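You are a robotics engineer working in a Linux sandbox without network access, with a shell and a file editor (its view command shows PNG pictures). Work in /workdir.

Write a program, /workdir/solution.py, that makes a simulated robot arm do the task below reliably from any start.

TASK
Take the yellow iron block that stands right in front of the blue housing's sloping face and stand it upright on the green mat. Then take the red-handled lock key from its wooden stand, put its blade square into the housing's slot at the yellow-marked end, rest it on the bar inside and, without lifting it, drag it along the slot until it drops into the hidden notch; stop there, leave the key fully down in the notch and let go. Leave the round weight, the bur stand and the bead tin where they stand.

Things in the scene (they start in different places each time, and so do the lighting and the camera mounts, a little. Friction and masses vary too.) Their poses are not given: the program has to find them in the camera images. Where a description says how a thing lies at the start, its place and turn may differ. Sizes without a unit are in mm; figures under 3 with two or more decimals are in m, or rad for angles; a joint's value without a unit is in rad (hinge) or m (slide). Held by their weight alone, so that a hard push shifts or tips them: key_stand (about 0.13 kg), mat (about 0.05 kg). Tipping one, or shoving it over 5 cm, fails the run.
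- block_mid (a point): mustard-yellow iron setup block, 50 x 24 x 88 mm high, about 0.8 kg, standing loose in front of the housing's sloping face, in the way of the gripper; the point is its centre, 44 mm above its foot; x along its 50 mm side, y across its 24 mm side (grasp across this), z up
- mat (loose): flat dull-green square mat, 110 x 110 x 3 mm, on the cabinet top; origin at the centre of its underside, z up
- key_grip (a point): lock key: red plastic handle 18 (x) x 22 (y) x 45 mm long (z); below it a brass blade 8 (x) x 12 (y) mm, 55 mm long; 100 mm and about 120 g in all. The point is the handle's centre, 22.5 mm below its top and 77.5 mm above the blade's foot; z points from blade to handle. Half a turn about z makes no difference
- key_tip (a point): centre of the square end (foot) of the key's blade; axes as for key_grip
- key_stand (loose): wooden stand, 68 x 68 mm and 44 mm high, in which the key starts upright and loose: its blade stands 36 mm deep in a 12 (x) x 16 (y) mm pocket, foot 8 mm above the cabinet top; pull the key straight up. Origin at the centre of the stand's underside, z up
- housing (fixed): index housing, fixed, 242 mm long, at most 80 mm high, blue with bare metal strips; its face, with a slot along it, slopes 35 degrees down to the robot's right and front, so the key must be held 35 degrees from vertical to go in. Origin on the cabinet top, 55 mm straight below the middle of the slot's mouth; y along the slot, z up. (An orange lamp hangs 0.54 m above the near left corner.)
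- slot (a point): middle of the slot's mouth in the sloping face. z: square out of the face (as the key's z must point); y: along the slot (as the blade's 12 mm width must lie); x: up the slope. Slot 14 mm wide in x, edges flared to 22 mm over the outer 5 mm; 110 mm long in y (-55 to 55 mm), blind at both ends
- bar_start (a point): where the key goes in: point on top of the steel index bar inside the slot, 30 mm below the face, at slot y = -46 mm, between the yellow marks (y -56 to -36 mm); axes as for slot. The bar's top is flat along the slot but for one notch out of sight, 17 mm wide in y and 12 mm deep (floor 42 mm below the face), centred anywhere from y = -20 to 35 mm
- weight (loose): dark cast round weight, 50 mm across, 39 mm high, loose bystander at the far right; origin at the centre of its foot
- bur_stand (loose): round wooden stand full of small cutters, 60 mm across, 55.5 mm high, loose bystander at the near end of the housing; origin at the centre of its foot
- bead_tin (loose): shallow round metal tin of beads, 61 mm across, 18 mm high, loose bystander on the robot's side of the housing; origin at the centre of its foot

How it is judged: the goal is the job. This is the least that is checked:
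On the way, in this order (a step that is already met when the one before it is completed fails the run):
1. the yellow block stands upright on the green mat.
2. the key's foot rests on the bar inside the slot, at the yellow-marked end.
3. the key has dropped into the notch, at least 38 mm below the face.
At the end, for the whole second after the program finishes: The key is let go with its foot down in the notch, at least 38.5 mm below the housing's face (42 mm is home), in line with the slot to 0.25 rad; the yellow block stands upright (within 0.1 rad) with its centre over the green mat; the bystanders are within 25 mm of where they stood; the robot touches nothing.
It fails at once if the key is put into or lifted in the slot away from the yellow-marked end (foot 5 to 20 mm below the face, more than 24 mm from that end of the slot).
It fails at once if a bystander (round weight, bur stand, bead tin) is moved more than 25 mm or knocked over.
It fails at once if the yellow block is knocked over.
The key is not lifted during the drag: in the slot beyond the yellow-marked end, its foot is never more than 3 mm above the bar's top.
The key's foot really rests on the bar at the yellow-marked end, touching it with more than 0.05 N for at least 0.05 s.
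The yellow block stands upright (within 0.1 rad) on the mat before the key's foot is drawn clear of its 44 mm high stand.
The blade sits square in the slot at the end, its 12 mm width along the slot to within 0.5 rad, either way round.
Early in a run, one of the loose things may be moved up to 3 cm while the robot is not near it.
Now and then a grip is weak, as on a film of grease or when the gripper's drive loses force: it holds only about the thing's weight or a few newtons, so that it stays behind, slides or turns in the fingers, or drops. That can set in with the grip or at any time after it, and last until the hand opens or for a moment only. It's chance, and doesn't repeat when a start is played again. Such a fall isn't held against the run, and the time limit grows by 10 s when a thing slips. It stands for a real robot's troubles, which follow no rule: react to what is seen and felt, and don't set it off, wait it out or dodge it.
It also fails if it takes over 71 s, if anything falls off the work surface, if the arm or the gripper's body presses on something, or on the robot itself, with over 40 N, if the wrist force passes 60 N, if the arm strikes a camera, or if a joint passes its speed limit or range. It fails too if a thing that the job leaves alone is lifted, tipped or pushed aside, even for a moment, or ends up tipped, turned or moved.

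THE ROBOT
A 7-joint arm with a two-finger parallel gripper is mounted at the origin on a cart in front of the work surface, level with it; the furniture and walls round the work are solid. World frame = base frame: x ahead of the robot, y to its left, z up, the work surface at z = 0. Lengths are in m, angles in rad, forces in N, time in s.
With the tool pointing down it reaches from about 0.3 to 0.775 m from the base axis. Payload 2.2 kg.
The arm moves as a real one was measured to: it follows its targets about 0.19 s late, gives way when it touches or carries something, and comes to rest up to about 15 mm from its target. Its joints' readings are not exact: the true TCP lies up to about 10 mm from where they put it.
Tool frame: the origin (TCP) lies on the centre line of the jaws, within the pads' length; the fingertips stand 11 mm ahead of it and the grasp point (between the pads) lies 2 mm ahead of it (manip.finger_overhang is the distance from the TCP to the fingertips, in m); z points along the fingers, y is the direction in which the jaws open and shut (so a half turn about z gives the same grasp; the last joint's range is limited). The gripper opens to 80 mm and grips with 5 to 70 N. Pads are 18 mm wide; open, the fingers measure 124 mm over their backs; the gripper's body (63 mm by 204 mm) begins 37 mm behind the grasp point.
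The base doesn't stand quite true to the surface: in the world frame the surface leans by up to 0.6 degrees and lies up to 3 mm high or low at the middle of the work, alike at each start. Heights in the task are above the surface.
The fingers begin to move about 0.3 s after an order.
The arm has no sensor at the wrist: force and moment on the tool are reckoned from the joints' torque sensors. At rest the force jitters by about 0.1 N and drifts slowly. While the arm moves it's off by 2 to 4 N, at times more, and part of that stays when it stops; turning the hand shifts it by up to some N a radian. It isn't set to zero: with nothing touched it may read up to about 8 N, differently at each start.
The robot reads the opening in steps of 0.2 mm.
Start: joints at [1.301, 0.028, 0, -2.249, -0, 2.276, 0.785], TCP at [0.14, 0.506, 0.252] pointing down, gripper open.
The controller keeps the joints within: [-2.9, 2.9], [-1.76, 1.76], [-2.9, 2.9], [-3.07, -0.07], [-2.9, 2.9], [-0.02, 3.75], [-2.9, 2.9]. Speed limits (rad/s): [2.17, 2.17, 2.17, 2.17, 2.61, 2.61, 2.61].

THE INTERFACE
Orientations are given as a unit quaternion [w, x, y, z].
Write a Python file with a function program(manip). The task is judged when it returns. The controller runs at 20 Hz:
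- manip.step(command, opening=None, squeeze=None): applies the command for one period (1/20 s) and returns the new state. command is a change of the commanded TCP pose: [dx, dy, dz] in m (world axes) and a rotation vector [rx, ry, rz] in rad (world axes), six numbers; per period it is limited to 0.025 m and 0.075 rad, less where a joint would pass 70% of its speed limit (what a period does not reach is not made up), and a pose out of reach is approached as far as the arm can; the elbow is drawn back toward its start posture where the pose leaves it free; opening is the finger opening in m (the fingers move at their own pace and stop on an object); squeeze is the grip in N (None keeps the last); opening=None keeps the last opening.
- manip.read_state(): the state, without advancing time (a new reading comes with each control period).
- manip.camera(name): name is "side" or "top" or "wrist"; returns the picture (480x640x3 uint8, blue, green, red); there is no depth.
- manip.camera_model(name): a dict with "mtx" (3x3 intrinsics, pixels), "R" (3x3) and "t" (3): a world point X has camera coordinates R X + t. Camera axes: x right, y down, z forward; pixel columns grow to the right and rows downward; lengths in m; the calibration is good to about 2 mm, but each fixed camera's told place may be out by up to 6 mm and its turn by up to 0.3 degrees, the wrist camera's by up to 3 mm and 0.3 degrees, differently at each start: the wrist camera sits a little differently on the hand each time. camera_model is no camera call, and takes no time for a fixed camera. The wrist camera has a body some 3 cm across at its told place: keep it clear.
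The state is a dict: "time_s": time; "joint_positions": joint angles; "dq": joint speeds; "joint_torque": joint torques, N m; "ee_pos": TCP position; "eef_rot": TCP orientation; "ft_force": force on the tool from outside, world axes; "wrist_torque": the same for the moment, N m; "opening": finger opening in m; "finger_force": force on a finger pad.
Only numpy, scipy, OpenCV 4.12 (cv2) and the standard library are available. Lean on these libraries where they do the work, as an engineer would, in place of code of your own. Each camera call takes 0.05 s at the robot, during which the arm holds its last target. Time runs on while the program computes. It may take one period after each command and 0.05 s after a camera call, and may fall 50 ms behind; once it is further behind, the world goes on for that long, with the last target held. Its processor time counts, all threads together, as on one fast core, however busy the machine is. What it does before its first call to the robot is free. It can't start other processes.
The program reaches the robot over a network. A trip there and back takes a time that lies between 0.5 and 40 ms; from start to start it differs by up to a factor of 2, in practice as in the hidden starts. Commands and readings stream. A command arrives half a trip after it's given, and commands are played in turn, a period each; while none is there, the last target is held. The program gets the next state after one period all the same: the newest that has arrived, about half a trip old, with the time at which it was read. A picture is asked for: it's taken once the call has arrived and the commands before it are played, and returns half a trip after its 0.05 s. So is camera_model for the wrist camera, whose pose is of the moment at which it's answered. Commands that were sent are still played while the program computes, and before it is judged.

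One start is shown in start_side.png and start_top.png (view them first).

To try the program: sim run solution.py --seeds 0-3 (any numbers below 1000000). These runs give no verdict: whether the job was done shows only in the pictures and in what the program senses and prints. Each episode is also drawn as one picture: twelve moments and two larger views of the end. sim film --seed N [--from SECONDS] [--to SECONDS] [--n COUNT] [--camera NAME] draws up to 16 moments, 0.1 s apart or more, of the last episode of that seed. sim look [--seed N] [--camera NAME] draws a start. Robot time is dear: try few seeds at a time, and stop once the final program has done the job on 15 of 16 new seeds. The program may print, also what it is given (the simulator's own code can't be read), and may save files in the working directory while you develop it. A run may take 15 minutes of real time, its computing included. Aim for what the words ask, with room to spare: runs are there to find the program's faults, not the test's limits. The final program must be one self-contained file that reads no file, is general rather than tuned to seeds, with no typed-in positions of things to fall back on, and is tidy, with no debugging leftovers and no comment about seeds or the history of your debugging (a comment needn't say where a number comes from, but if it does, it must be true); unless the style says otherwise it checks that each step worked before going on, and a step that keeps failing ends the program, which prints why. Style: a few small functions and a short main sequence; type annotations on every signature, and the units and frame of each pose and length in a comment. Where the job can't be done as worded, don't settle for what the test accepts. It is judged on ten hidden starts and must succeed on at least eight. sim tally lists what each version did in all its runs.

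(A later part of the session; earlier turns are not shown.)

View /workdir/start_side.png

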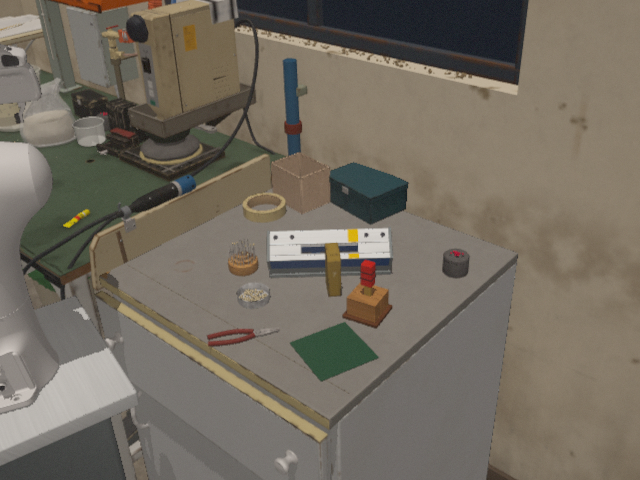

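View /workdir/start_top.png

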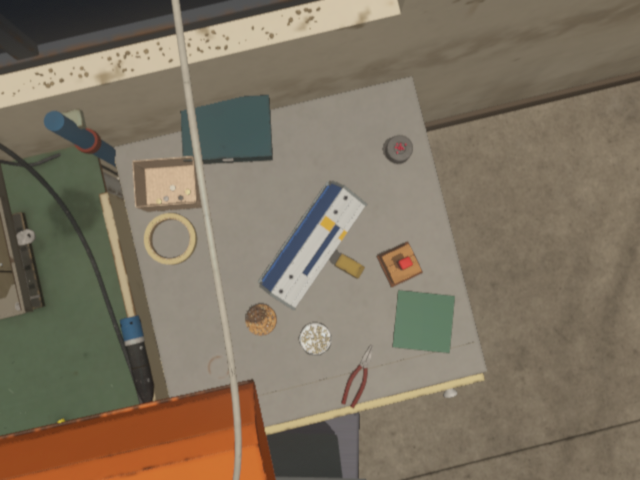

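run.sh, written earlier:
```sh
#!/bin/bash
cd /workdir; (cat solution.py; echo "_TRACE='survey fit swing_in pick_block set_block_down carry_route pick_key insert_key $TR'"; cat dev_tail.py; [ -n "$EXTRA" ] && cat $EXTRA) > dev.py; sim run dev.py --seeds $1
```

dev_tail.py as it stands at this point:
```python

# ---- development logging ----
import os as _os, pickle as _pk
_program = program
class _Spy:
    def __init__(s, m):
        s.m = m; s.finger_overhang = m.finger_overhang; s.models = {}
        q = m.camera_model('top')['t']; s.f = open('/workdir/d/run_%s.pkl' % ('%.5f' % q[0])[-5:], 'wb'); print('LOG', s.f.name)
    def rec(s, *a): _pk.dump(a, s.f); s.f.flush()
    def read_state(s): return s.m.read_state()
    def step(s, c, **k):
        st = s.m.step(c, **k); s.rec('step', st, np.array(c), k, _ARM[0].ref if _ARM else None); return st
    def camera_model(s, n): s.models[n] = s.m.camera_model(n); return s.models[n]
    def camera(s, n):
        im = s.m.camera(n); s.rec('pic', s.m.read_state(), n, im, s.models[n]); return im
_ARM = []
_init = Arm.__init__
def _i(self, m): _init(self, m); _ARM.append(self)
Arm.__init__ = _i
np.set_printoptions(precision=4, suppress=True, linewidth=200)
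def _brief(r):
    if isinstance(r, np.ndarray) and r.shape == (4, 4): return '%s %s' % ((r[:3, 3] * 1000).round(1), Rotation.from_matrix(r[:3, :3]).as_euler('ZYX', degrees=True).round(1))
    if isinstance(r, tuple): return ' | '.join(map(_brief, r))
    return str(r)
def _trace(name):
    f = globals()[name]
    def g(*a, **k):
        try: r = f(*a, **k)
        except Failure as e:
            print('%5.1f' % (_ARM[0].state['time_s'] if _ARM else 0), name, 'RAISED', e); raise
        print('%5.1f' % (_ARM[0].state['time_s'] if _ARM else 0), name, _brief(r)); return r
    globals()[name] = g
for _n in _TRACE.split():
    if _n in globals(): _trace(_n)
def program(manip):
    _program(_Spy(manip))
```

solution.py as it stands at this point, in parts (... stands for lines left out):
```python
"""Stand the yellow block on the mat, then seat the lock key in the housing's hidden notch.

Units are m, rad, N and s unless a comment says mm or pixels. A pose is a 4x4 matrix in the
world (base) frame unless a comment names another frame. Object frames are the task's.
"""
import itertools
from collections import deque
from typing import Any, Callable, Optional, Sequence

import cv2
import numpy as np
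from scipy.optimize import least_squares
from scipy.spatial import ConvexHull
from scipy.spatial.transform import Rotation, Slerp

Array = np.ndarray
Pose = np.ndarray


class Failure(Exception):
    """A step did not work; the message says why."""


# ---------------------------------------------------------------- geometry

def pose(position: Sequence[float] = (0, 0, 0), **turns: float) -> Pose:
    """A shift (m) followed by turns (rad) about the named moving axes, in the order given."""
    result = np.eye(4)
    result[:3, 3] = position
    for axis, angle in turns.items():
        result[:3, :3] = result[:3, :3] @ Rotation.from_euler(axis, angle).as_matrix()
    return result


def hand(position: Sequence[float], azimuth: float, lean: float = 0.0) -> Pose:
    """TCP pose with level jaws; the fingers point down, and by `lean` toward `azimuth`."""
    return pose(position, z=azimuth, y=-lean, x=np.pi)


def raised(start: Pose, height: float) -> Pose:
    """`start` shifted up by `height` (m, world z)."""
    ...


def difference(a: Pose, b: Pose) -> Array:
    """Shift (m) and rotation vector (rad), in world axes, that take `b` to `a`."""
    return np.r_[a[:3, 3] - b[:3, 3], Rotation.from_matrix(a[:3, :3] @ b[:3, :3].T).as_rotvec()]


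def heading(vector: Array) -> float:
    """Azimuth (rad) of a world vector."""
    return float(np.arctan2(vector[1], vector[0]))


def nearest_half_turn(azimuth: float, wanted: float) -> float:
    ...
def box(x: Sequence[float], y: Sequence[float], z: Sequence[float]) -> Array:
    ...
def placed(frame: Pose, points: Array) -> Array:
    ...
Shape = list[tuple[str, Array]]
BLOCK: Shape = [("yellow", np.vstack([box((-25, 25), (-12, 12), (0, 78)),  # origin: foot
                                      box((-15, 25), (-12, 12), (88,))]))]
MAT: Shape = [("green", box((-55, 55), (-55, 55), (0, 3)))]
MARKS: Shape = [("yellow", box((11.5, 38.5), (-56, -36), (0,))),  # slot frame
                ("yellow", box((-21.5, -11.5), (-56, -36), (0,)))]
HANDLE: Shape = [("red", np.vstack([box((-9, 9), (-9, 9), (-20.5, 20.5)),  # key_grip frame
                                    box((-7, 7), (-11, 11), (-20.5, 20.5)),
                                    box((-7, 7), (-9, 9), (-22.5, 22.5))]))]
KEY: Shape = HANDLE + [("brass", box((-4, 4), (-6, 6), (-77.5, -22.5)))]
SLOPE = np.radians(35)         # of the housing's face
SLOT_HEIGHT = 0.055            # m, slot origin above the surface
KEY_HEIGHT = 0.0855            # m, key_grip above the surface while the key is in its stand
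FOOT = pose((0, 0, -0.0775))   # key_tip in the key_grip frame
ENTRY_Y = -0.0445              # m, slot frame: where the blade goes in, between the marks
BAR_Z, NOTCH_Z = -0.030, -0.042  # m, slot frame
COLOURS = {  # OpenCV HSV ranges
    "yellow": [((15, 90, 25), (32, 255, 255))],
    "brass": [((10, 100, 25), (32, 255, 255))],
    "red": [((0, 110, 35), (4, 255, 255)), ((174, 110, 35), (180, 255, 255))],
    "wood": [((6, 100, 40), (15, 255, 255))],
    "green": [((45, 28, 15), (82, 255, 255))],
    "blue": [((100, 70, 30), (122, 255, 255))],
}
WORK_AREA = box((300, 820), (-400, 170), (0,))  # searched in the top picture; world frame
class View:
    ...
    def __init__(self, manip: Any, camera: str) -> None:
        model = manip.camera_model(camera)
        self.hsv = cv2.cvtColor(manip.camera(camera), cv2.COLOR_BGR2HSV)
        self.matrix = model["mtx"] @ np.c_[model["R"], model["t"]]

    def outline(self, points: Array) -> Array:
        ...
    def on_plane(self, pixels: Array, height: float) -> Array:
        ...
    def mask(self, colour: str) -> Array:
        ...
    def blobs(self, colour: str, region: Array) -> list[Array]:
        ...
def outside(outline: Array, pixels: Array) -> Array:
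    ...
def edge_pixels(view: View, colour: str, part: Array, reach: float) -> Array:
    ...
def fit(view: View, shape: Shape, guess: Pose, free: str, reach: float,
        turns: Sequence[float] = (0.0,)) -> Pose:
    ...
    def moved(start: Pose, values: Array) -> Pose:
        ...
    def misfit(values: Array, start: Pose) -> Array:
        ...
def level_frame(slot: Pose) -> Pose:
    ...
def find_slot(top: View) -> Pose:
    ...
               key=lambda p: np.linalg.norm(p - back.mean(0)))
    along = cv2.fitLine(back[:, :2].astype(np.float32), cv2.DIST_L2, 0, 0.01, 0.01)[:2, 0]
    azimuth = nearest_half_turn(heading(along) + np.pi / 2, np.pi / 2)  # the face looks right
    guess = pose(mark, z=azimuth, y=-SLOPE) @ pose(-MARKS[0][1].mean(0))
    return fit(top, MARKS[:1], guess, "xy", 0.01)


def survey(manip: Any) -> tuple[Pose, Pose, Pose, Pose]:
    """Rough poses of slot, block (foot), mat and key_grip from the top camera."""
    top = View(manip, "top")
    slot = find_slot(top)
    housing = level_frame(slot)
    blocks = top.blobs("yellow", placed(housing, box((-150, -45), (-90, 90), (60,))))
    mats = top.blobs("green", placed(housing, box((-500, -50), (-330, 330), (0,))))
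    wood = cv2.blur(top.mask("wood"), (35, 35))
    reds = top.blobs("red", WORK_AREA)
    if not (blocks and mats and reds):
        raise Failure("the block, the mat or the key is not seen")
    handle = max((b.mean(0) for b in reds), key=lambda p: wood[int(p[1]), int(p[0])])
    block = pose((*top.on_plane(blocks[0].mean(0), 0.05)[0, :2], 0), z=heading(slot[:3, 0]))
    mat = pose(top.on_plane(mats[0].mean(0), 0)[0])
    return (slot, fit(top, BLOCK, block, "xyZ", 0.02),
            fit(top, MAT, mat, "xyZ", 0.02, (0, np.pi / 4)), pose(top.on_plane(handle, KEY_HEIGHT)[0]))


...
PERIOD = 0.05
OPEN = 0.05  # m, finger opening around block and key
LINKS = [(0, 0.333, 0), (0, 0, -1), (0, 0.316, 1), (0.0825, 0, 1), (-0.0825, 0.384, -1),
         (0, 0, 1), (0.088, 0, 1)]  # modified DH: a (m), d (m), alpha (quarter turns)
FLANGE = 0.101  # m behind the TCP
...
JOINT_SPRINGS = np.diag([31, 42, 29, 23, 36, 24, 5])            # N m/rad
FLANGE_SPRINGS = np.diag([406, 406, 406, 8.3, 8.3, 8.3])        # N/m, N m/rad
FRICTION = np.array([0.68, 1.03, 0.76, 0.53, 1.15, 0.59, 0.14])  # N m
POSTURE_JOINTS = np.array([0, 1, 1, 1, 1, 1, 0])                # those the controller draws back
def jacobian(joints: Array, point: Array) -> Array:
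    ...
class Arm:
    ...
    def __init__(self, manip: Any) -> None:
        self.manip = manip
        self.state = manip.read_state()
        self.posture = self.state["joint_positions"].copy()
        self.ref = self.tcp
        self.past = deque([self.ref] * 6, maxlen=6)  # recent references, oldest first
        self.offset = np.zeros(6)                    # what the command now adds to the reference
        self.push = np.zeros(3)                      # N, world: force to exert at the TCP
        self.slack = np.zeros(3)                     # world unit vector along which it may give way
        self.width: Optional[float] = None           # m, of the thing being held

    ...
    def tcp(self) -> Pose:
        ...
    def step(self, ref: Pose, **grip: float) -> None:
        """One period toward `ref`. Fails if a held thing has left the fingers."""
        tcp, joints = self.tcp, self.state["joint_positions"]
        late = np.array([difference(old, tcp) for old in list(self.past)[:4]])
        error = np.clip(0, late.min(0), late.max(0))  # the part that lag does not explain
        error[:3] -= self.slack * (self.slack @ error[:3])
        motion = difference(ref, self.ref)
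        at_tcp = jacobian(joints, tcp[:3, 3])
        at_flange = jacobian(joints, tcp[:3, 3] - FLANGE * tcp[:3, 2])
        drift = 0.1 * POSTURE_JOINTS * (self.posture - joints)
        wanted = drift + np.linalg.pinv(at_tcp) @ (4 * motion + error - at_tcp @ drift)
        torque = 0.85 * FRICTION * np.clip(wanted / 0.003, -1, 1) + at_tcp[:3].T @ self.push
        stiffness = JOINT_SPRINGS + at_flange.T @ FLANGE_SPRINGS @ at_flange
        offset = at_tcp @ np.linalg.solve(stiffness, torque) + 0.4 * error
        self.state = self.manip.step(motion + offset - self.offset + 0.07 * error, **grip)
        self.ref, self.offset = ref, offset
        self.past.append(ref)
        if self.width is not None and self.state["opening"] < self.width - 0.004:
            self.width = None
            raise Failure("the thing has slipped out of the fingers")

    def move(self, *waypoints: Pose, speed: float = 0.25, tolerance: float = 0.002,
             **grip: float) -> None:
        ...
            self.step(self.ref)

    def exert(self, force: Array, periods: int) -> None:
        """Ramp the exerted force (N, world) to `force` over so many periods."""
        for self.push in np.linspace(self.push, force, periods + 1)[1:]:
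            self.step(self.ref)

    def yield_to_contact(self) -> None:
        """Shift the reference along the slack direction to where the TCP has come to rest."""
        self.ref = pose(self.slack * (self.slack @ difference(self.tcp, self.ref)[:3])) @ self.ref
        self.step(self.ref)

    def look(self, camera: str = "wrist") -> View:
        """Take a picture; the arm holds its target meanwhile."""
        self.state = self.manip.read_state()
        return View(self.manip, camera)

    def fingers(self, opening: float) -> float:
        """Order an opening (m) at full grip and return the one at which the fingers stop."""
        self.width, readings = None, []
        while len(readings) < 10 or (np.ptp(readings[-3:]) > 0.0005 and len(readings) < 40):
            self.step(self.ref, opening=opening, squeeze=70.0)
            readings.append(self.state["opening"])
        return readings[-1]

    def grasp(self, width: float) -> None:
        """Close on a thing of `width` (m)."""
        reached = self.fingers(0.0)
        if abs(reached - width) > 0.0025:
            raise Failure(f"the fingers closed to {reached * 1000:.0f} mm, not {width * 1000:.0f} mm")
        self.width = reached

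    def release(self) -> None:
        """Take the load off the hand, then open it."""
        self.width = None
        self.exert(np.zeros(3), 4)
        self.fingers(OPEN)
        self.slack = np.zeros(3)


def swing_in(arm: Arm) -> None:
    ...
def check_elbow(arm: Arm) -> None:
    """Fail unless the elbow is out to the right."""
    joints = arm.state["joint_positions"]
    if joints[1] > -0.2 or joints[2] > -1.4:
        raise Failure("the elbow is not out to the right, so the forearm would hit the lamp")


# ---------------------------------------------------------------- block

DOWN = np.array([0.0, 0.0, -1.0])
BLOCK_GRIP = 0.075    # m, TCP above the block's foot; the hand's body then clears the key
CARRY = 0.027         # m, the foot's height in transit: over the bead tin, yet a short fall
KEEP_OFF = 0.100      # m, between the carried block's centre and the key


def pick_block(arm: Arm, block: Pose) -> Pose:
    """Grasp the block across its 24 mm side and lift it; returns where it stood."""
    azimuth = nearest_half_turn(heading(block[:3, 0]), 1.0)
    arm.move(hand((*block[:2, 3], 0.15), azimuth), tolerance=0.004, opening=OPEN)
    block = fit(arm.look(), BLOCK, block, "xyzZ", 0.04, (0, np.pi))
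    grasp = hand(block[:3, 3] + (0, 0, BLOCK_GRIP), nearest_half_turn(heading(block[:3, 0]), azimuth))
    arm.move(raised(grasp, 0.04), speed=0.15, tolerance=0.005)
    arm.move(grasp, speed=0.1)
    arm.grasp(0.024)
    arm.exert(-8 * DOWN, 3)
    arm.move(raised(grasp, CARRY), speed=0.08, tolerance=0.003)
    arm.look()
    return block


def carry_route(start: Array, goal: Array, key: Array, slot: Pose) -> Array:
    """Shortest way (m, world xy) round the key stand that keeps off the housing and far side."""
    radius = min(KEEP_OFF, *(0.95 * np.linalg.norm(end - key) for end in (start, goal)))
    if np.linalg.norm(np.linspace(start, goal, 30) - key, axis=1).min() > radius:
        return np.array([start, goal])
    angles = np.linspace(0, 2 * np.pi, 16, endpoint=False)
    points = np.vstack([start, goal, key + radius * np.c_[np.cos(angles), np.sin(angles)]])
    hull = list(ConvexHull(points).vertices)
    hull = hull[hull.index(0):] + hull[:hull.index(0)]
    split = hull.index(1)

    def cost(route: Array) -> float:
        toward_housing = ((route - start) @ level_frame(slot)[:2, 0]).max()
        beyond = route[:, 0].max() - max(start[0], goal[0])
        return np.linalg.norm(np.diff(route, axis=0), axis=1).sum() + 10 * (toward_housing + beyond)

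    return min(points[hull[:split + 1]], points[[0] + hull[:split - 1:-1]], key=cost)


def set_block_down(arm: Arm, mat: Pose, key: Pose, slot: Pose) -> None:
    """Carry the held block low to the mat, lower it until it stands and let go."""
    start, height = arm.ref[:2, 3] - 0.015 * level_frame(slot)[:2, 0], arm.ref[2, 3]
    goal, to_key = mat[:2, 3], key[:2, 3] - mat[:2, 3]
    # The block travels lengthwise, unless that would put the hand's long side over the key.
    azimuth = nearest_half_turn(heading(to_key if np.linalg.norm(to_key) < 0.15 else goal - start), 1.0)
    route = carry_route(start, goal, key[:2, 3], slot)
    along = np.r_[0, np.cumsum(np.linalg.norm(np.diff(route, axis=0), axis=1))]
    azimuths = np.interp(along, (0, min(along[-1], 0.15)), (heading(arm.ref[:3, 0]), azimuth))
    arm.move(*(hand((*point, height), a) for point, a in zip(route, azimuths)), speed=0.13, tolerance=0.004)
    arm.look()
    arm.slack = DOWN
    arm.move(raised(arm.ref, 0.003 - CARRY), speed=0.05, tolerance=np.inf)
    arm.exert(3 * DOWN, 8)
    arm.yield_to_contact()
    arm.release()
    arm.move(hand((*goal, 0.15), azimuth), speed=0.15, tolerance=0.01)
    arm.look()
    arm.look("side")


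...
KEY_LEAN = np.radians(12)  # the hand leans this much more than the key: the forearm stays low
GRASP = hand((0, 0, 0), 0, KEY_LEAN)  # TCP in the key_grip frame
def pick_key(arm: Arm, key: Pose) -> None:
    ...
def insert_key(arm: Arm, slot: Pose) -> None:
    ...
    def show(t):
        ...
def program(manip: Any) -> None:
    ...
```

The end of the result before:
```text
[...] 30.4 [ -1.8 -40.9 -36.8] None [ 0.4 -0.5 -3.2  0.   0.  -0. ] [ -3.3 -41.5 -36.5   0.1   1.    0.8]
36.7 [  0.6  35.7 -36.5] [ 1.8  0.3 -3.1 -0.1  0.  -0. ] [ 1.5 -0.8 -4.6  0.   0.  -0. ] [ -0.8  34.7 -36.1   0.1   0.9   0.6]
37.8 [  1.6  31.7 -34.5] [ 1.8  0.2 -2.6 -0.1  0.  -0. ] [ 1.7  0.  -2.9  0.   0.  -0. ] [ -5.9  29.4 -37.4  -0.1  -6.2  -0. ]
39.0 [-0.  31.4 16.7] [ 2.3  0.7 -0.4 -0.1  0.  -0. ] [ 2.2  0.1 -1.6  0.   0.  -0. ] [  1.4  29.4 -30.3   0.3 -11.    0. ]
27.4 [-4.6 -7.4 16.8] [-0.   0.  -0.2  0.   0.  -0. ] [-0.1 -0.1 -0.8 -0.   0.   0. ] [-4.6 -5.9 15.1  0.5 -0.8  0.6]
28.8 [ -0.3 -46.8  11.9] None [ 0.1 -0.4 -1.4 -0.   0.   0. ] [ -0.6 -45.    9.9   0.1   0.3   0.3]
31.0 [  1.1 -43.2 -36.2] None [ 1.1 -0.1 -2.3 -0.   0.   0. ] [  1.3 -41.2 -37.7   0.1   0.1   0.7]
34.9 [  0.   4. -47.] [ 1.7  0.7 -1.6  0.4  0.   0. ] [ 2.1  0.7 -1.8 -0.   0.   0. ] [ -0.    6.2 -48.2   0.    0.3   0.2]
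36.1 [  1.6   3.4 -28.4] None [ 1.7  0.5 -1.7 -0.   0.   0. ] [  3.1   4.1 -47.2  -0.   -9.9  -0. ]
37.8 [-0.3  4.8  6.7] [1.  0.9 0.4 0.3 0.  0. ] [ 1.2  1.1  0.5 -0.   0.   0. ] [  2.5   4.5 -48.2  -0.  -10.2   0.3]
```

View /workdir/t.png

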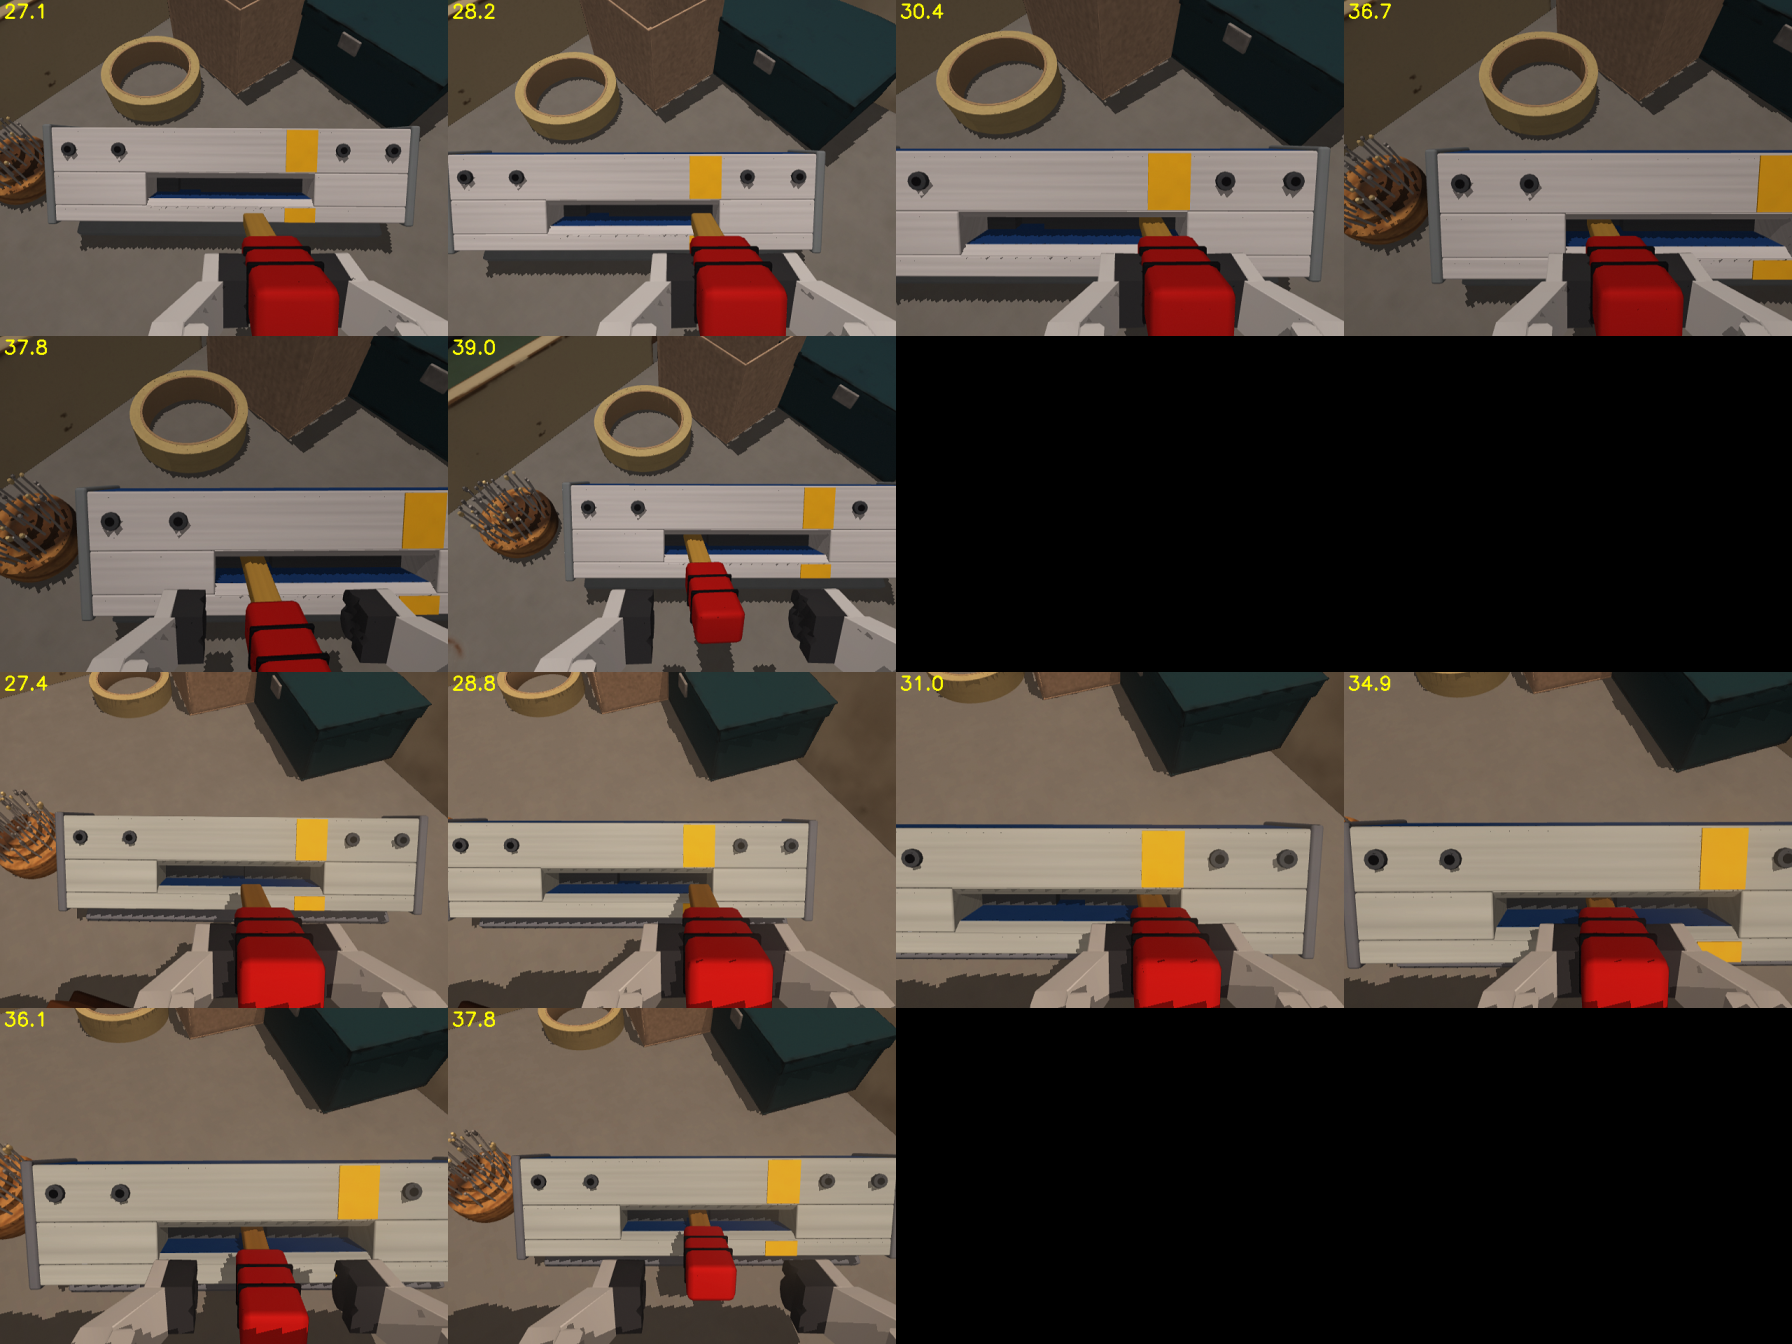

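```bash
cd /workdir; python3 - <<'E'
s=open('solution.py').read()
s=s.replace("import itertools\nfrom collections import deque\nfrom typing import Any, Callable, Optional, Sequence","import itertools\nfrom collections import deque\nfrom contextlib import suppress\nfrom dataclasses import dataclass\nfrom typing import Any, Optional, Sequence")
s=s.replace('''    """A step did not work; the message says why."""
''','''    """A step did not work; the message says why."""


class BadGrip(Failure):
    """The grasp missed or slipped: let go, look and grasp again."""


@dataclass
class Scene:
    """Latest known world poses."""
    slot: Pose
    block: Pose  # centre of its foot
    mat: Pose
    key: Pose    # key_grip
''')
s=s.replace('''def heading(''','''def relative(frame: Pose, other: Pose) -> Pose:
    """`other` expressed in `frame`."""
    return np.linalg.inv(frame) @ other


def heading(''')
s=s.replace('''        self.matrix = model["mtx"] @ np.c_[model["R"], model["t"]]
''','''        self.world = np.vstack([np.c_[model["R"], model["t"]], (0, 0, 0, 1)])  # in the camera frame
        self.matrix = model["mtx"] @ self.world[:3]
''')
s=s.replace('''def survey(manip: Any) -> tuple[Pose, Pose, Pose, Pose]:
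    """Rough poses of slot, block (foot), mat and key_grip from the top camera."""
    top = View(manip, "top")
''','''def survey(top: View) -> Scene:
    """Rough poses of everything from the top camera; the key's turn is left for a close look."""
''').replace('''    return (slot, fit(top, BLOCK, block, "xyZ", 0.02),
            fit(top, MAT, mat, "xyZ", 0.02, (0, np.pi / 4)), pose(top.on_plane(handle, KEY_HEIGHT)[0]))''','''    return Scene(slot, fit(top, BLOCK, block, "xyZ", 0.02),
                 fit(top, MAT, mat, "xyZ", 0.02, (0, np.pi / 4)),
                 pose(top.on_plane(handle, KEY_HEIGHT)[0]))''')
s=s.replace('''        self.ref = self.tcp
''','''        self.ref = self.tcp
        self.mount = View(manip, "wrist").world @ self.tcp  # TCP in the wrist camera's frame
''')
s=s.replace('''            self.width = None
            raise Failure("the thing has slipped out of the fingers")''','''            self.width = None
            raise BadGrip("the thing has slipped out of the fingers")''').replace('raise Failure(f"the fingers closed','raise BadGrip(f"the fingers closed')
a=s.index('    def yield_to_contact');b=s.index('    def fingers')
s=s[:a]+'''    def give_way(self) -> None:
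        """Shift the reference along the slack direction to where the TCP has come to rest."""
        self.step(pose(self.slack * (self.slack @ difference(self.tcp, self.ref)[:3])) @ self.ref)

    def touch(self, direction: Array, travel: float, force: float) -> float:
        """Advance along the world unit vector `direction` until stopped, `travel` (m) at most.

        Then bear on what was met with `force` (N). Returns the rise in resistance felt (N).
        """
        self.slack, before = direction, self.state["ft_force"]
        for count in itertools.count(1):
            stride = 0.035 * PERIOD * min(count / 5, 1)
            self.step(pose(direction * stride) @ self.ref)
            travel -= stride
            if travel < 0 or direction @ difference(self.past[0], self.tcp)[:3] > 0.004:
                break
        self.give_way()
        self.exert(force * direction, 8)
        self.give_way()
        self.exert(force * direction, 3)
        return direction @ (before - self.state["ft_force"])

    def look(self, camera: str = "wrist") -> View:
        """Take a picture; the arm holds its target meanwhile."""
        return View(self.manip, camera)

    def in_hand(self, view: View, shape: Shape, guess: Pose) -> Pose:
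        """Pose of a held thing in the TCP frame, from a wrist `view` and a `guess` of it."""
        tcp = relative(view.world, self.mount)
        return relative(tcp, fit(view, shape, tcp @ guess, "xyzY", 0.02))

'''+s[b:]
s=s.replace('''        self.width = None
        self.exert(np.zeros(3), 4)''','''        self.width = None
        self.give_way()
        self.exert(np.zeros(3), 4)''')
a=s.index('# ---------------------------------------------------------------- block');b=s.index('def carry_route');c=s.index('def set_block_down')
s=s[:a]+'''# ---------------------------------------------------------------- block

DOWN = np.array([0.0, 0.0, -1.0])
ATTEMPTS = 4
HOVER = 0.15          # m, TCP height for a close look; the fingers clear everything
AZIMUTH = 1.0         # rad, the hand stays within a quarter turn of this: joint 7 stays in range
BLOCK_GRIP = 0.075    # m, TCP above the block's foot; the hand's body then clears the key
BLOCK_WEIGHT = 8.0    # N
CARRY = 0.030         # m, the foot's height in transit: above the bead tin, yet a short fall
KEEP_OFF = 0.100      # m, between the carried block's centre and the key


def find_block(arm: Arm, scene: Scene) -> bool:
    """Measure the upright block from above; tells whether it stands well inside the mat."""
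    azimuth = nearest_half_turn(heading(scene.block[:3, 0]), AZIMUTH)
    arm.move(hand((*scene.block[:2, 3], HOVER), azimuth), tolerance=0.004, opening=OPEN)
    view = arm.look()
    scene.block = fit(view, BLOCK, scene.block, "xyzZ", 0.05, (0, np.pi))
    if np.linalg.norm(scene.block[:2, 3] - scene.mat[:2, 3]) > 0.06:
        return False
    scene.mat = fit(view, MAT, pose((0, 0, scene.block[2, 3] - scene.mat[2, 3])) @ scene.mat, "xyZ", 0.04)
    return np.abs(relative(scene.mat, scene.block)[:2, 3]).max() < 0.03


def lift_block(arm: Arm, block: Pose) -> None:
    """Grasp the block across its 24 mm side and lift it to the carrying height."""
    azimuth = nearest_half_turn(heading(block[:3, 0]), heading(arm.ref[:3, 0]))
    grasp = hand(block[:3, 3] + (0, 0, BLOCK_GRIP), azimuth)
    arm.move(raised(grasp, 0.04), speed=0.15, tolerance=0.005)
    arm.move(grasp, speed=0.1)
    arm.grasp(0.024)
    arm.exert(-BLOCK_WEIGHT * DOWN, 3)
    arm.move(raised(grasp, CARRY), speed=0.08, tolerance=0.004)
    if slipped(arm.in_hand(arm.look(), BLOCK, relative(grasp, block)), relative(grasp, block), 0.006):
        arm.touch(DOWN, CARRY, 2.0)
        raise BadGrip("the block has slid in the fingers")


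def slipped(now: Pose, before: Pose, limit: float) -> bool:
    """Whether a held thing's origin has moved over `limit` (m) in the plane of the pads."""
    return np.linalg.norm((now - before)[[0, 2], 3]) > limit


'''+s[b:c]+'''def set_block_down(arm: Arm, scene: Scene) -> None:
    """Carry the held block low to the middle of the mat and lower it until it stands."""
    side = arm.look("side")  # mat or key may have been moved since the survey
    with suppress(Failure):
        scene.mat = fit(side, MAT, scene.mat, "xyZ", 0.04)
    with suppress(Failure):
        scene.key = fit(side, HANDLE, scene.key, "xy", 0.04)
    start, height = arm.ref[:2, 3] - 0.015 * level_frame(scene.slot)[:2, 0], arm.ref[2, 3]
    goal, key = scene.mat[:2, 3], scene.key[:2, 3]
    # The block travels lengthwise, unless that could put the hand's long side over the key.
    azimuth = heading(key - goal if np.linalg.norm(key - goal) < 0.15 else goal - start)
    route = carry_route(start, goal, key, scene.slot)
    along = np.r_[0, np.cumsum(np.linalg.norm(np.diff(route, axis=0), axis=1))]
    azimuths = np.interp(along, (0, min(along[-1], 0.15)),
                         (heading(arm.ref[:3, 0]), nearest_half_turn(azimuth, AZIMUTH)))
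    arm.move(*(hand((*point, height), a) for point, a in zip(route, azimuths)),
             speed=0.13, tolerance=0.004)
    arm.touch(DOWN, CARRY + 0.02, 2.0)


def move_block(arm: Arm, scene: Scene) -> None:
    """Stand the block on the mat, trying again until it is seen there."""
    for attempts_left in range(ATTEMPTS, -1, -1):
        if find_block(arm, scene):
            return
        if not attempts_left:
            raise Failure("the block could not be brought to the mat")
        try:
            lift_block(arm, scene.block)
            set_block_down(arm, scene)
        except BadGrip as reason:
            print(f"block: {reason}")
        scene.block = pose((*arm.tcp[:2, 3], 0), z=heading(arm.tcp[:3, 0]))
        arm.release()


# ---------------------------------------------------------------- key

KEY_LEAN = np.radians(12)  # the hand leans this much more than the key: the forearm stays low
GRASP = hand((0, 0, 0), 0, KEY_LEAN)  # TCP in the key_grip frame
PRESS = 11.0               # N, with which the key bears on the bar


def tcp_for(slot: Pose, held: Pose, foot: Sequence[float]) -> Pose:
    """TCP pose that puts the key (`held`: TCP frame) square, its foot at `foot` (m, slot frame)."""
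    return slot @ pose(foot) @ np.linalg.inv(held @ FOOT)


def foot_of(slot: Pose, key: Pose) -> Array:
    """The key's foot (m) in the slot frame."""
    return relative(slot, key @ FOOT)[:3, 3]


def grasp_key(arm: Arm, key: Pose) -> Pose:
    """Grasp the handle across its 22 mm side; returns the key's pose in the TCP frame."""
    arm.move(key @ GRASP, speed=0.08, tolerance=0.0015)
    arm.grasp(0.022)
    return arm.in_hand(arm.look(), HANDLE, np.linalg.inv(GRASP))


def draw_key(arm: Arm, scene: Scene) -> Pose:
    """Draw the key straight up out of its stand; returns its pose in the TCP frame."""
    for _ in range(ATTEMPTS):
        arm.move(hand((*scene.key[:2, 3], HOVER), AZIMUTH, KEY_LEAN), tolerance=0.005)
        key = fit(arm.look(), HANDLE, scene.key, "xyzZ", 0.04, np.arange(4) * np.pi / 4)
        key = pose(key[:3, 3], z=nearest_half_turn(heading(key[:3, 0]), AZIMUTH))
        arm.move(raised(key, 0.045) @ GRASP, speed=0.1, tolerance=0.003)
        key = scene.key = fit(arm.look(), HANDLE, key, "xyzZ", 0.02)
        try:
            held = grasp_key(arm, key)
            arm.move(raised(key, 0.022) @ GRASP, speed=0.07, tolerance=0.006)  # still in the pocket
            if slipped(arm.in_hand(arm.look(), HANDLE, held), held, 0.003):
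                raise BadGrip("the key has slid in the fingers")
            arm.move(raised(key, 0.105) @ GRASP, speed=0.12, tolerance=np.inf)
            return held
        except BadGrip as reason:
            print(f"key: {reason}")
            arm.release()
            arm.move(raised(key, 0.05) @ GRASP, speed=0.1, tolerance=np.inf)
    raise Failure("the key could not be drawn from its stand")


def enter_slot(arm: Arm, scene: Scene, held: Pose) -> Pose:
    """Rest the key on the bar at the marked end; returns its pose in the TCP frame."""
    check_elbow(arm)
    for _ in range(ATTEMPTS):
        # From beside the entry, both marks and the blade are in plain view.
        arm.move(tcp_for(scene.slot, held, (-0.015, -0.01, 0.075)),
                 tcp_for(scene.slot, held, (-0.015, -0.01, 0.025)), tolerance=0.003)
        view = arm.look()
        scene.slot = fit(view, MARKS, scene.slot, "xyzZ", 0.02)
        held = arm.in_hand(view, HANDLE, held)
        arm.move(tcp_for(scene.slot, held, (0, ENTRY_Y, 0.006)), speed=0.08, tolerance=0.0015)
        resistance = arm.touch(-scene.slot[:3, 2], 0.07, PRESS)
        held = arm.in_hand(arm.look(), HANDLE, held)
        depth_error = foot_of(scene.slot, arm.tcp @ held)[2] - BAR_Z
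        if abs(depth_error) < 0.014:
            scene.slot = scene.slot @ pose((0, 0, depth_error))  # touch is surer than sight
            return held
        print("key: the blade has not reached the bar")
        arm.exert(np.zeros(3), 4)
        arm.slack = np.zeros(3)
        arm.move(tcp_for(scene.slot, held, (0, ENTRY_Y, 0.025)), speed=0.08, tolerance=np.inf)
    raise Failure("the blade could not be put into the slot")


def drag_until_drop(arm: Arm, slot: Pose, held: Pose, end: float) -> bool:
    """Drag the key toward slot y = `end` (m); tells whether the hand sank on the way."""
    start = foot_of(slot, arm.ref @ held)[1]
    stride = np.copysign(0.016 * PERIOD, end - start)
    depths = [foot_of(slot, arm.tcp @ held)[2]]
    for _ in np.arange(start, end, stride):
        arm.step(pose(slot[:3, 1] * stride) @ arm.ref)
        depths.append(foot_of(slot, arm.tcp @ held)[2])
        if depths[-1] < np.median(depths[-15:]) - 0.0012:
            return True
    return False


def seat_key(arm: Arm, scene: Scene, held: Pose) -> None:
    """Drag the key along the bar, bearing on it, and press it home where it drops."""
    slot = scene.slot
    for end in (0.044, 0.044, -0.028, -0.028):  # m, slot y: just past where the notch can be
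        if foot_of(slot, arm.tcp @ held)[2] > BAR_Z - 0.003 and not drag_until_drop(arm, slot, held, end):
            continue
        y = foot_of(slot, arm.tcp @ held)[1]
        arm.step(tcp_for(slot, held, (0, y, BAR_Z - 0.005)))
        arm.exert(arm.push, 6)
        arm.move(tcp_for(slot, held, (0, foot_of(slot, arm.tcp @ held)[1], NOTCH_Z)), tolerance=np.inf)
        if slipped(arm.in_hand(arm.look(), HANDLE, held), held, 0.003):
            raise BadGrip("the key has slid in the fingers")
        if foot_of(slot, arm.tcp @ held)[2] < NOTCH_Z + 0.003:
            return
        arm.give_way()
    raise Failure("the key did not drop into the notch")


def lock(arm: Arm, scene: Scene) -> None:
    """Put the key into the slot and leave it in the notch, grasping again after a slip."""
    held = enter_slot(arm, scene, draw_key(arm, scene))
    for attempt in range(ATTEMPTS):
        try:
            if attempt:
                held = grasp_key(arm, scene.key)
                arm.touch(-scene.slot[:3, 2], 0.0, PRESS)
                arm.move(tcp_for(scene.slot, held, (0, *foot_of(scene.slot, arm.ref @ held)[1:])),
                         tolerance=np.inf)
            seat_key(arm, scene, held)
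        except BadGrip as reason:
            print(f"key: {reason}")
        y, z = foot_of(scene.slot, arm.tcp @ held)[1:]
        arm.release()
        arm.move(tcp_for(scene.slot, np.linalg.inv(GRASP), (0, y, BAR_Z)), speed=0.08, tolerance=0.003)
        scene.key = fit(arm.look(), HANDLE, arm.tcp @ np.linalg.inv(GRASP), "xyzY", 0.03)
        if foot_of(scene.slot, scene.key)[2] < NOTCH_Z + 0.005:
            arm.move(arm.ref @ pose((0, 0, -0.05)), speed=0.1, tolerance=0.005)
            return
    raise Failure("the key could not be left in the notch")


def program(manip: Any) -> None:
    """Do the job, or print why it was given up."""
    try:
        arm = Arm(manip)
        scene = survey(arm.look("top"))
        swing_in(arm)
        move_block(arm, scene)
        lock(arm, scene)
        print("done: the block is on the mat and the key is in the notch")
    except Failure as reason:
        print(f"stopped: {reason}")
'''
open('solution.py','w').write(s)
t=open('dev_tail.py').read()
t=t.replace("def program(manip):","""for _n in ('touch', 'in_hand'):
    globals()['_' + _n] = getattr(Arm, _n); _trace('_' + _n); setattr(Arm, _n, globals()['_' + _n])
_fo = foot_of
def foot_of(slot, key):
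    r = _fo(slot, key)
    import sys
    n = sys._getframe(1).f_code.co_name
    if n != 'drag_until_drop': print('%5.1f' % _ARM[0].state['time_s'], 'foot', n, (r * 1000).round(1))
    return r
def program(manip):""")
open('dev_tail.py','w').write(t)
E
sed -i "s/_TRACE='[^\$]*/_TRACE='swing_in find_block set_block_down draw_key enter_slot drag_until_drop seat_key /" run.sh; TR=fit ./run.sh 0,2
```

```text
seed 0: ran (41.36 s)
  peaks (forces smoothed over 0.04 s; joint_speed as a share of its limit): {'wrist_N': 15.58, 'joint_speed': 0.61}
  printed:
    LOG /workdir/d/run_04316.pkl
      0.0 fit [583.2  59.8  54.7] [ 55.2 -35.    0. ]
      0.0 fit [520.1  33.2   0. ] [37.9  0.   0. ]
      0.0 fit [ 635.8 -161.9    0. ] [82.2  0.   0. ]
      5.1 swing_in None
      6.5 fit [517.   28.1   2.8] [37.3  0.   0. ]
      6.5 find_block False
     10.6 fit [519.1  28.4  33.1] [37.1 -0.  -0.1]
     10.6 _in_hand [ 0.1 -0.2 73.8] [   0.    -0.2 -180. ]
     10.6 fit [ 630.  -180.1    0. ] [82.  0.  0.]
     10.6 fit [ 460.5 -267.4   85.5] [0. 0. 0.]
     15.2 _touch 10.821676437503157
     15.2 set_block_down None
     17.1 fit [ 632.3 -181.3    3.5] [121.4   0.    0. ]
     17.1 fit [ 638.2 -187.2    3.5] [82.  0.  0.]
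     17.1 find_block True
     19.2 fit [ 463.7 -273.4   84. ] [-0.8  0.   0. ]
     21.1 fit [ 461.6 -269.    83.6] [-1.  0.  0.]
     23.4 fit [ 461.7 -269.8   84.6] [-1.   0.7 -0. ]
     23.4 _in_hand [ 0.2  1.  -0.7] [ -0.  -12.7 180. ]
     24.3 fit [ 462.7 -270.7  102.9] [-1.3  0.6  0.1]
     24.3 _in_hand [ 0.3  1.  -0.8] [ -0.  -12.9 180. ]
     25.4 draw_key [ 0.2  1.  -0.7] [ -0.  -12.7 180. ]
     28.1 fit [577.8  56.4  60.1] [ 54.8 -35.    0.2]
     28.1 fit [552.   -7.1 129.1] [ 55.1 -35.    0.4]
     28.1 _in_hand [ 0.2  1.  -0.8] [   0.   -12.9 -180. ]
     31.6 _touch 10.046463559395447
     31.6 fit [601.5  10.   94. ] [ 54.8 -35.1   0.1]
     31.6 _in_hand [ 0.1  1.  -0.8] [ -0.  -12.8 180. ]
     31.6 foot enter_slot [ -0.1 -46.1 -35.7]
     31.6 enter_slot [ 0.1  1.  -0.8] [ -0.  -12.8 180. ]
     31.6 foot seat_key [ -0.1 -46.1 -30. ]
     36.4 drag_until_drop True
     36.4 foot seat_key [ -0.7  31.4 -32. ]
     36.7 foot seat_key [ -0.1  31.1 -36.3]
     37.1 fit [542.2  58.8  83.7] [ 54.8 -34.3   0.3]
     37.1 _in_hand [ 0.2  1.  -0.9] [ -0.  -13.2 180. ]
     37.1 foot seat_key [ -2.1  30.7 -42. ]
     37.1 seat_key None
     37.1 foot lock [ -2.1  30.7 -42. ]
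     39.0 fit [537.7  53.8  77.7] [ 55.  -45.8  -0.1]
     39.0 foot lock [  4.   31.1 -41.7]
    done: the block is on the mat and the key is in the notch
seed 2: ran (42.09 s)
  peaks (forces smoothed over 0.04 s; joint_speed as a share of its limit): {'wrist_N': 16.75, 'joint_speed': 0.61}
  printed:
    LOG /workdir/d/run_03618.pkl
      0.0 fit [571.3   7.   54.6] [ 56.6 -35.    0. ]
      0.0 fit [525.  -33.7   0. ] [43.9  0.   0. ]
      0.0 fit [ 601.4 -180.1    0. ] [2.9 0.  0. ]
      5.1 swing_in None
      6.7 fit [519.6 -40.7   0.7] [43.9  0.   0. ]
      6.7 find_block False
     10.6 fit [522.6 -40.8  30.3] [43.7 -0.7 -0.2]
     10.6 _in_hand [ 0.1 -0.1 75.4] [  0.    0.4 180. ]
     10.6 fit [ 617.6 -159.8    0. ] [3.2 0.  0. ]
     10.6 fit [ 400.1 -226.8   85.5] [0. 0. 0.]
     15.2 _touch 10.448464606329154
     15.2 set_block_down None
     17.1 fit [ 620.2 -160.5    2.1] [134.6   0.    0. ]
     17.1 fit [ 615.1 -178.6    2.1] [2.3 0.  0. ]
     17.1 find_block True
     19.4 fit [ 392.9 -242.8   83.3] [146.4   0.    0. ]
     21.8 fit [ 398.5 -242.3   82.4] [146.6   0.    0. ]
     23.9 fit [ 398.  -241.7   82.6] [146.7   0.9  -0. ]
     23.9 _in_hand [ 0.5  0.3 -0.2] [   0.   -12.9 -180. ]
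     24.8 fit [ 399.8 -243.4  101.3] [146.5   1.1  -0.1]
     24.8 _in_hand [ 0.4  0.3 -0.1] [ -0.  -12.8 180. ]
     25.9 draw_key [ 0.5  0.3 -0.2] [   0.   -12.9 -180. ]
     29.0 fit [565.2   2.8  58.6] [ 56.  -35.    0.3]
     29.0 fit [541.7 -59.  127.6] [ 56.5 -35.4  -0. ]
     29.0 _in_hand [-0.8  0.9  1.2] [ -0.  -12.2 180. ]
     33.1 _touch 8.804553621106534
     33.1 fit [590.7 -41.1  90.5] [ 56.  -34.8   0.2]
     33.1 _in_hand [-0.8  0.9  1.2] [ -0.  -12.4 180. ]
     33.1 foot enter_slot [ -0.1 -45.6 -38.4]
     33.1 enter_slot [-0.8  0.9  1.2] [ -0.  -12.4 180. ]
     33.1 foot seat_key [ -0.1 -45.6 -30. ]
     37.2 drag_until_drop True
     37.2 foot seat_key [ -0.2  19.  -31.2]
     37.5 foot seat_key [  0.7  21.5 -38.6]
     37.9 fit [538.    0.6  82.6] [ 55.9 -34.6   0.6]
     37.9 _in_hand [ 0.5  0.2 -0.7] [ -0.  -12.8 180. ]
     37.9 foot seat_key [ -0.9  21.1 -41.8]
     37.9 seat_key None
     37.9 foot lock [ -0.9  21.1 -41.8]
     39.7 fit [533.2  -6.8  75.9] [ 56.3 -44.7   0.1]
     39.7 foot lock [  1.8  21.3 -39.1]
    done: the block is on the mat and the key is in the notch
seed 0 drawn, picture: /workdir/pics/film_24_0.png
seed 2 drawn, picture: /workdir/pics/film_24_2.png
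2 run
```

```bash
cd /workdir; python3 - <<'E'
s=open('solution.py').read()
def rep(a,b):
    global s
    assert s.count(a)==1,a
    s=s.replace(a,b)
rep('''    def fingers(''','''    def check_grip(self, shape: Shape, held: Pose, limit: float) -> None:
        """Fail unless the thing is seen within `limit` (m) of `held` (TCP frame)."""
        with suppress(Failure):
            shift = self.in_hand(self.look(), shape, held)[:3, 3] - held[:3, 3]
            if np.linalg.norm(shift[[0, 2]]) < limit:  # in the plane of the pads
                return
        raise BadGrip("the thing has slid in the fingers")

    def fingers(''')
a=s.index('    if slipped(arm.in_hand(arm.look(), BLOCK');b=s.index('def carry_route')
s=s[:a]+'''    try:
        arm.check_grip(BLOCK, relative(grasp, block), 0.006)
    except BadGrip:
        arm.touch(DOWN, CARRY, 2.0)
        raise


'''+s[b:]
rep('''            if slipped(arm.in_hand(arm.look(), HANDLE, held), held, 0.003):
                raise BadGrip("the key has slid in the fingers")
            arm.move(raised''','''            arm.check_grip(HANDLE, held, KEY_SLIP)
            arm.move(raised''')
rep('''        if slipped(arm.in_hand(arm.look(), HANDLE, held), held, 0.003):
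            raise BadGrip("the key has slid in the fingers")
        if foot_of(slot, arm.tcp @ held)[2] < NOTCH_Z + 0.003:''','''        arm.check_grip(HANDLE, held, KEY_SLIP)
        if foot_of(slot, arm.tcp @ held)[2] < NOTCH_Z + 0.0025:''')
rep('''PRESS = 11.0 ''','''KEY_SLIP = 0.004           # m, a shift in the fingers that counts as a slip
PRESS = 11.0 ''')
rep('''        held = arm.in_hand(arm.look(), HANDLE, held)
        depth_error = foot_of(scene.slot, arm.tcp @ held)[2] - BAR_Z
        if abs(depth_error) < 0.014:
            scene.slot = scene.slot @ pose((0, 0, depth_error))  # touch is surer than sight
            return held
''','''        arm.check_grip(HANDLE, held, KEY_SLIP)
        if resistance > PRESS / 3 and foot_of(scene.slot, arm.tcp @ held)[2] < BAR_Z + 0.012:
            return held
''')
rep('''    slot = scene.slot
    for end''','''    _, y, z = foot_of(scene.slot, arm.tcp @ held)
    if y < -0.032:  # short of any notch, so on the bar: touch gives its depth better than sight
        scene.slot = scene.slot @ pose((0, 0, z - BAR_Z))
    slot = scene.slot
    for end''')
a=s.index('def lock');b=s.index('def program')
s=s[:a]+'''def regrasp_in_slot(arm: Arm, scene: Scene) -> Pose:
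    """Grasp the key where it leans in the slot, bear on it and square it up again."""
    held = grasp_key(arm, scene.key)
    arm.touch(-scene.slot[:3, 2], 0.0, PRESS)
    square = tcp_for(scene.slot, held, (0, *foot_of(scene.slot, arm.tcp @ held)[1:]))
    arm.move(square, speed=0.03, tolerance=0.003)
    arm.check_grip(HANDLE, held, KEY_SLIP)
    return held


def let_go_in_slot(arm: Arm, scene: Scene) -> bool:
    """Open the hand and measure the key; tells whether it is down in the notch."""
    centred = np.linalg.inv(GRASP)
    x, y, z = foot_of(scene.slot, arm.tcp @ centred)
    if z > 0.02 or abs(x) > 0.025 or abs(y) > 0.06:
        raise Failure("the key was dropped on the way to the slot")
    arm.release()
    arm.move(tcp_for(scene.slot, centred, (0, y, BAR_Z)), speed=0.08, tolerance=0.003)
    scene.key = fit(arm.look(), HANDLE, arm.tcp @ centred, "xyzY", 0.03)
    _, y, z = foot_of(scene.slot, scene.key)
    return y > -0.032 and z < (BAR_Z + NOTCH_Z) / 2


def lock(arm: Arm, scene: Scene) -> None:
    """Put the key into the slot and leave it in the notch, grasping again after a slip."""
    held = draw_key(arm, scene)
    for attempt in range(ATTEMPTS):
        try:
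            held = regrasp_in_slot(arm, scene) if attempt else enter_slot(arm, scene, held)
            seat_key(arm, scene, held)
        except BadGrip as reason:
            print(f"key: {reason}")
        if let_go_in_slot(arm, scene):
            arm.move(arm.ref @ pose((0, 0, -0.05)), speed=0.1, tolerance=0.005)
            return
    raise Failure("the key could not be left in the notch")


'''+s[b:]
open('solution.py','w').write(s)
E
cat > summ.py <<'E'
import sys,re,lg,kin,numpy as np
t=open(sys.argv[1]).read()
for blk in re.split(r'\n(?=seed \d+: )',t):
    m=re.search(r'run_(\d+)',blk)
    if not m:print(blk[:600]);continue
    L=[r for r in lg.load(m[1]) if r[0]=='step'];c=[(kin.clear(r[1]['joint_positions']).min(),r[1]['time_s']) for r in L[100::4]]
    Q=np.array([r[1]['joint_positions'] for r in L[100:]])
    print(blk.split('\n')[0],m[1],re.search(r'\{.*\}',blk)[0],'lamp %.0f@%.0f'%(min(c)[0]*1000,min(c)[1]),'j2max %.2f j3max %.2f j1max %.2f j7 %.1f %.1f'%(Q[:,1].max(),Q[:,2].max(),Q[:,0].max(),Q[:,6].min(),Q[:,6].max()))
    ls=blk.split('\n');ft=[l.split(None,3)[3] for l in ls if ' foot ' in l]
    print('     touch',[l.split()[-1][:4] for l in ls if '_touch' in l],'entry',ft[:1],'seat',ft[-3:-2],'final',ft[-1:])
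    for l in ls:
        if re.search(r'RAISED|stopped|block:|key:|done|Error',l):print('    ',l.strip())
E
TR=fit ./run.sh 3-10 > r1.txt; python3 summ.py r1.txt
```

```text
seed 3: ran (40.37 s) 04737 {'wrist_N': 12.06, 'joint_speed': 0.61} lamp 26@6 j2max -0.46 j3max -1.80 j1max 2.19 j7 -0.9 1.5
     touch ['13.5', '8.31'] entry ['[  0.1 -45.4 -36.4]'] seat ['[ -0.3   4.8 -42.2]'] final ['[  4.1   5.2 -42.6]']
     done: the block is on the mat and the key is in the notch
seed 4: ran (57.34 s) 04357 {'wrist_N': 11.36, 'joint_speed': 0.61} lamp 37@6 j2max -0.29 j3max -1.57 j1max 2.14 j7 -1.0 0.9
     touch ['12.3', '10.4', '10.3', '7.54', '9.71', '8.59'] entry ['[ -1.1 -45.4 -12. ]'] seat ['[ -1.  -44.9 -11.4]'] final ['[ -1.1 -44.9 -11.6]']
     block: the thing has slid in the fingers
     key: the blade has not reached the bar
     key: the blade has not reached the bar
     key: the blade has not reached the bar
     key: the blade has not reached the bar
     56.0 enter_slot RAISED the blade could not be put into the slot
     stopped: the blade could not be put into the slot
seed 5: ran (37.48 s) 04543 {'wrist_N': 11.47, 'joint_speed': 0.61} lamp 49@6 j2max -0.56 j3max -1.97 j1max 2.03 j7 -0.3 0.4
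     touch ['11.5', '12.8', '8.89', '9.31'] entry [] seat [] final []
     10.5 fit RAISED the yellow thing does not have the expected outline
     10.5 _in_hand RAISED the yellow thing does not have the expected outline
     block: the thing has slid in the fingers
     17.8 fit RAISED the yellow thing does not have the expected outline
     17.8 _in_hand RAISED the yellow thing does not have the expected outline
     block: the thing has slid in the fingers
     25.1 fit RAISED the yellow thing does not have the expected outline
     25.1 _in_hand RAISED the yellow thing does not have the expected outline
     block: the thing has slid in the fingers
     32.5 fit RAISED the yellow thing does not have the expected outline
     32.5 _in_hand RAISED the yellow thing does not have the expected outline
     block: the thing has slid in the fingers
     stopped: the block could not be brought to the mat
seed 6: ran (48.13 s) 07839 {'wrist_N': 10.55, 'joint_speed': 0.61} lamp 58@20 j2max -0.26 j3max -1.54 j1max 2.03 j7 -1.0 1.1
     touch ['10.5', '10.8'] entry ['[ -0.1 -46.1 -36.4]'] seat ['[  0.3  15.9 -41.8]'] final ['[  3.9  16.  -41.9]']
     key: the thing has slid in the fingers
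     done: the block is on the mat and the key is in the notch
seed 7: ran (48.18 s) 07007 {'wrist_N': 14.77, 'joint_speed': 0.61} lamp 26@6 j2max -0.54 j3max -1.81 j1max 2.17 j7 -0.9 0.4
     touch ['11.0', '9.87', '9.54'] entry ['[  0.4 -45.6 -37.4]'] seat ['[ -0.8  30.8 -41.8]'] final ['[  3.7  29.8 -40. ]']
     block: the thing has slid in the fingers
     done: the block is on the mat and the key is in the notch
seed 8: ran (38.57 s) 04828 {'wrist_N': 10.1, 'joint_speed': 0.61} lamp 33@6 j2max -0.55 j3max -1.79 j1max 2.17 j7 -0.9 0.7
     touch ['10.9', '7.43'] entry ['[  0.1 -45.1 -38.5]'] seat ['[ -0.7   4.2 -41.8]'] final ['[  3.3   3.3 -39.4]']
     done: the block is on the mat and the key is in the notch
seed 9: ran (31.94 s, 0.05 s of it while the program computed) 04365 {'wrist_N': 9.68, 'joint_speed': 0.61} lamp 39@6 j2max -0.41 j3max -1.55 j1max 2.19 j7 -0.8 0.1
     touch ['10.4', '10.1'] entry ['[  0.6 -43.5  -7.7]'] seat [] final ['[  0.6 -43.5  -7.7]']
     28.6 enter_slot RAISED the thing has slid in the fingers
     key: the thing has slid in the fingers
     30.6 fit RAISED nothing red is seen where it is expected
     stopped: nothing red is seen where it is expected
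seed 10: ran (37.2 s, 0.06 s of it while the program computed) 05801 {'wrist_N': 10.15, 'joint_speed': 0.61} lamp 38@6 j2max -0.52 j3max -1.82 j1max 2.02 j7 -0.8 0.8
     touch ['9.53', '10.1'] entry ['[  0.2 -45.9 -38.8]'] seat ['[ -2.   -8.8 -41.7]'] final ['[  3.6 -10.  -39.8]']
     done: the block is on the mat and the key is in the notch
```

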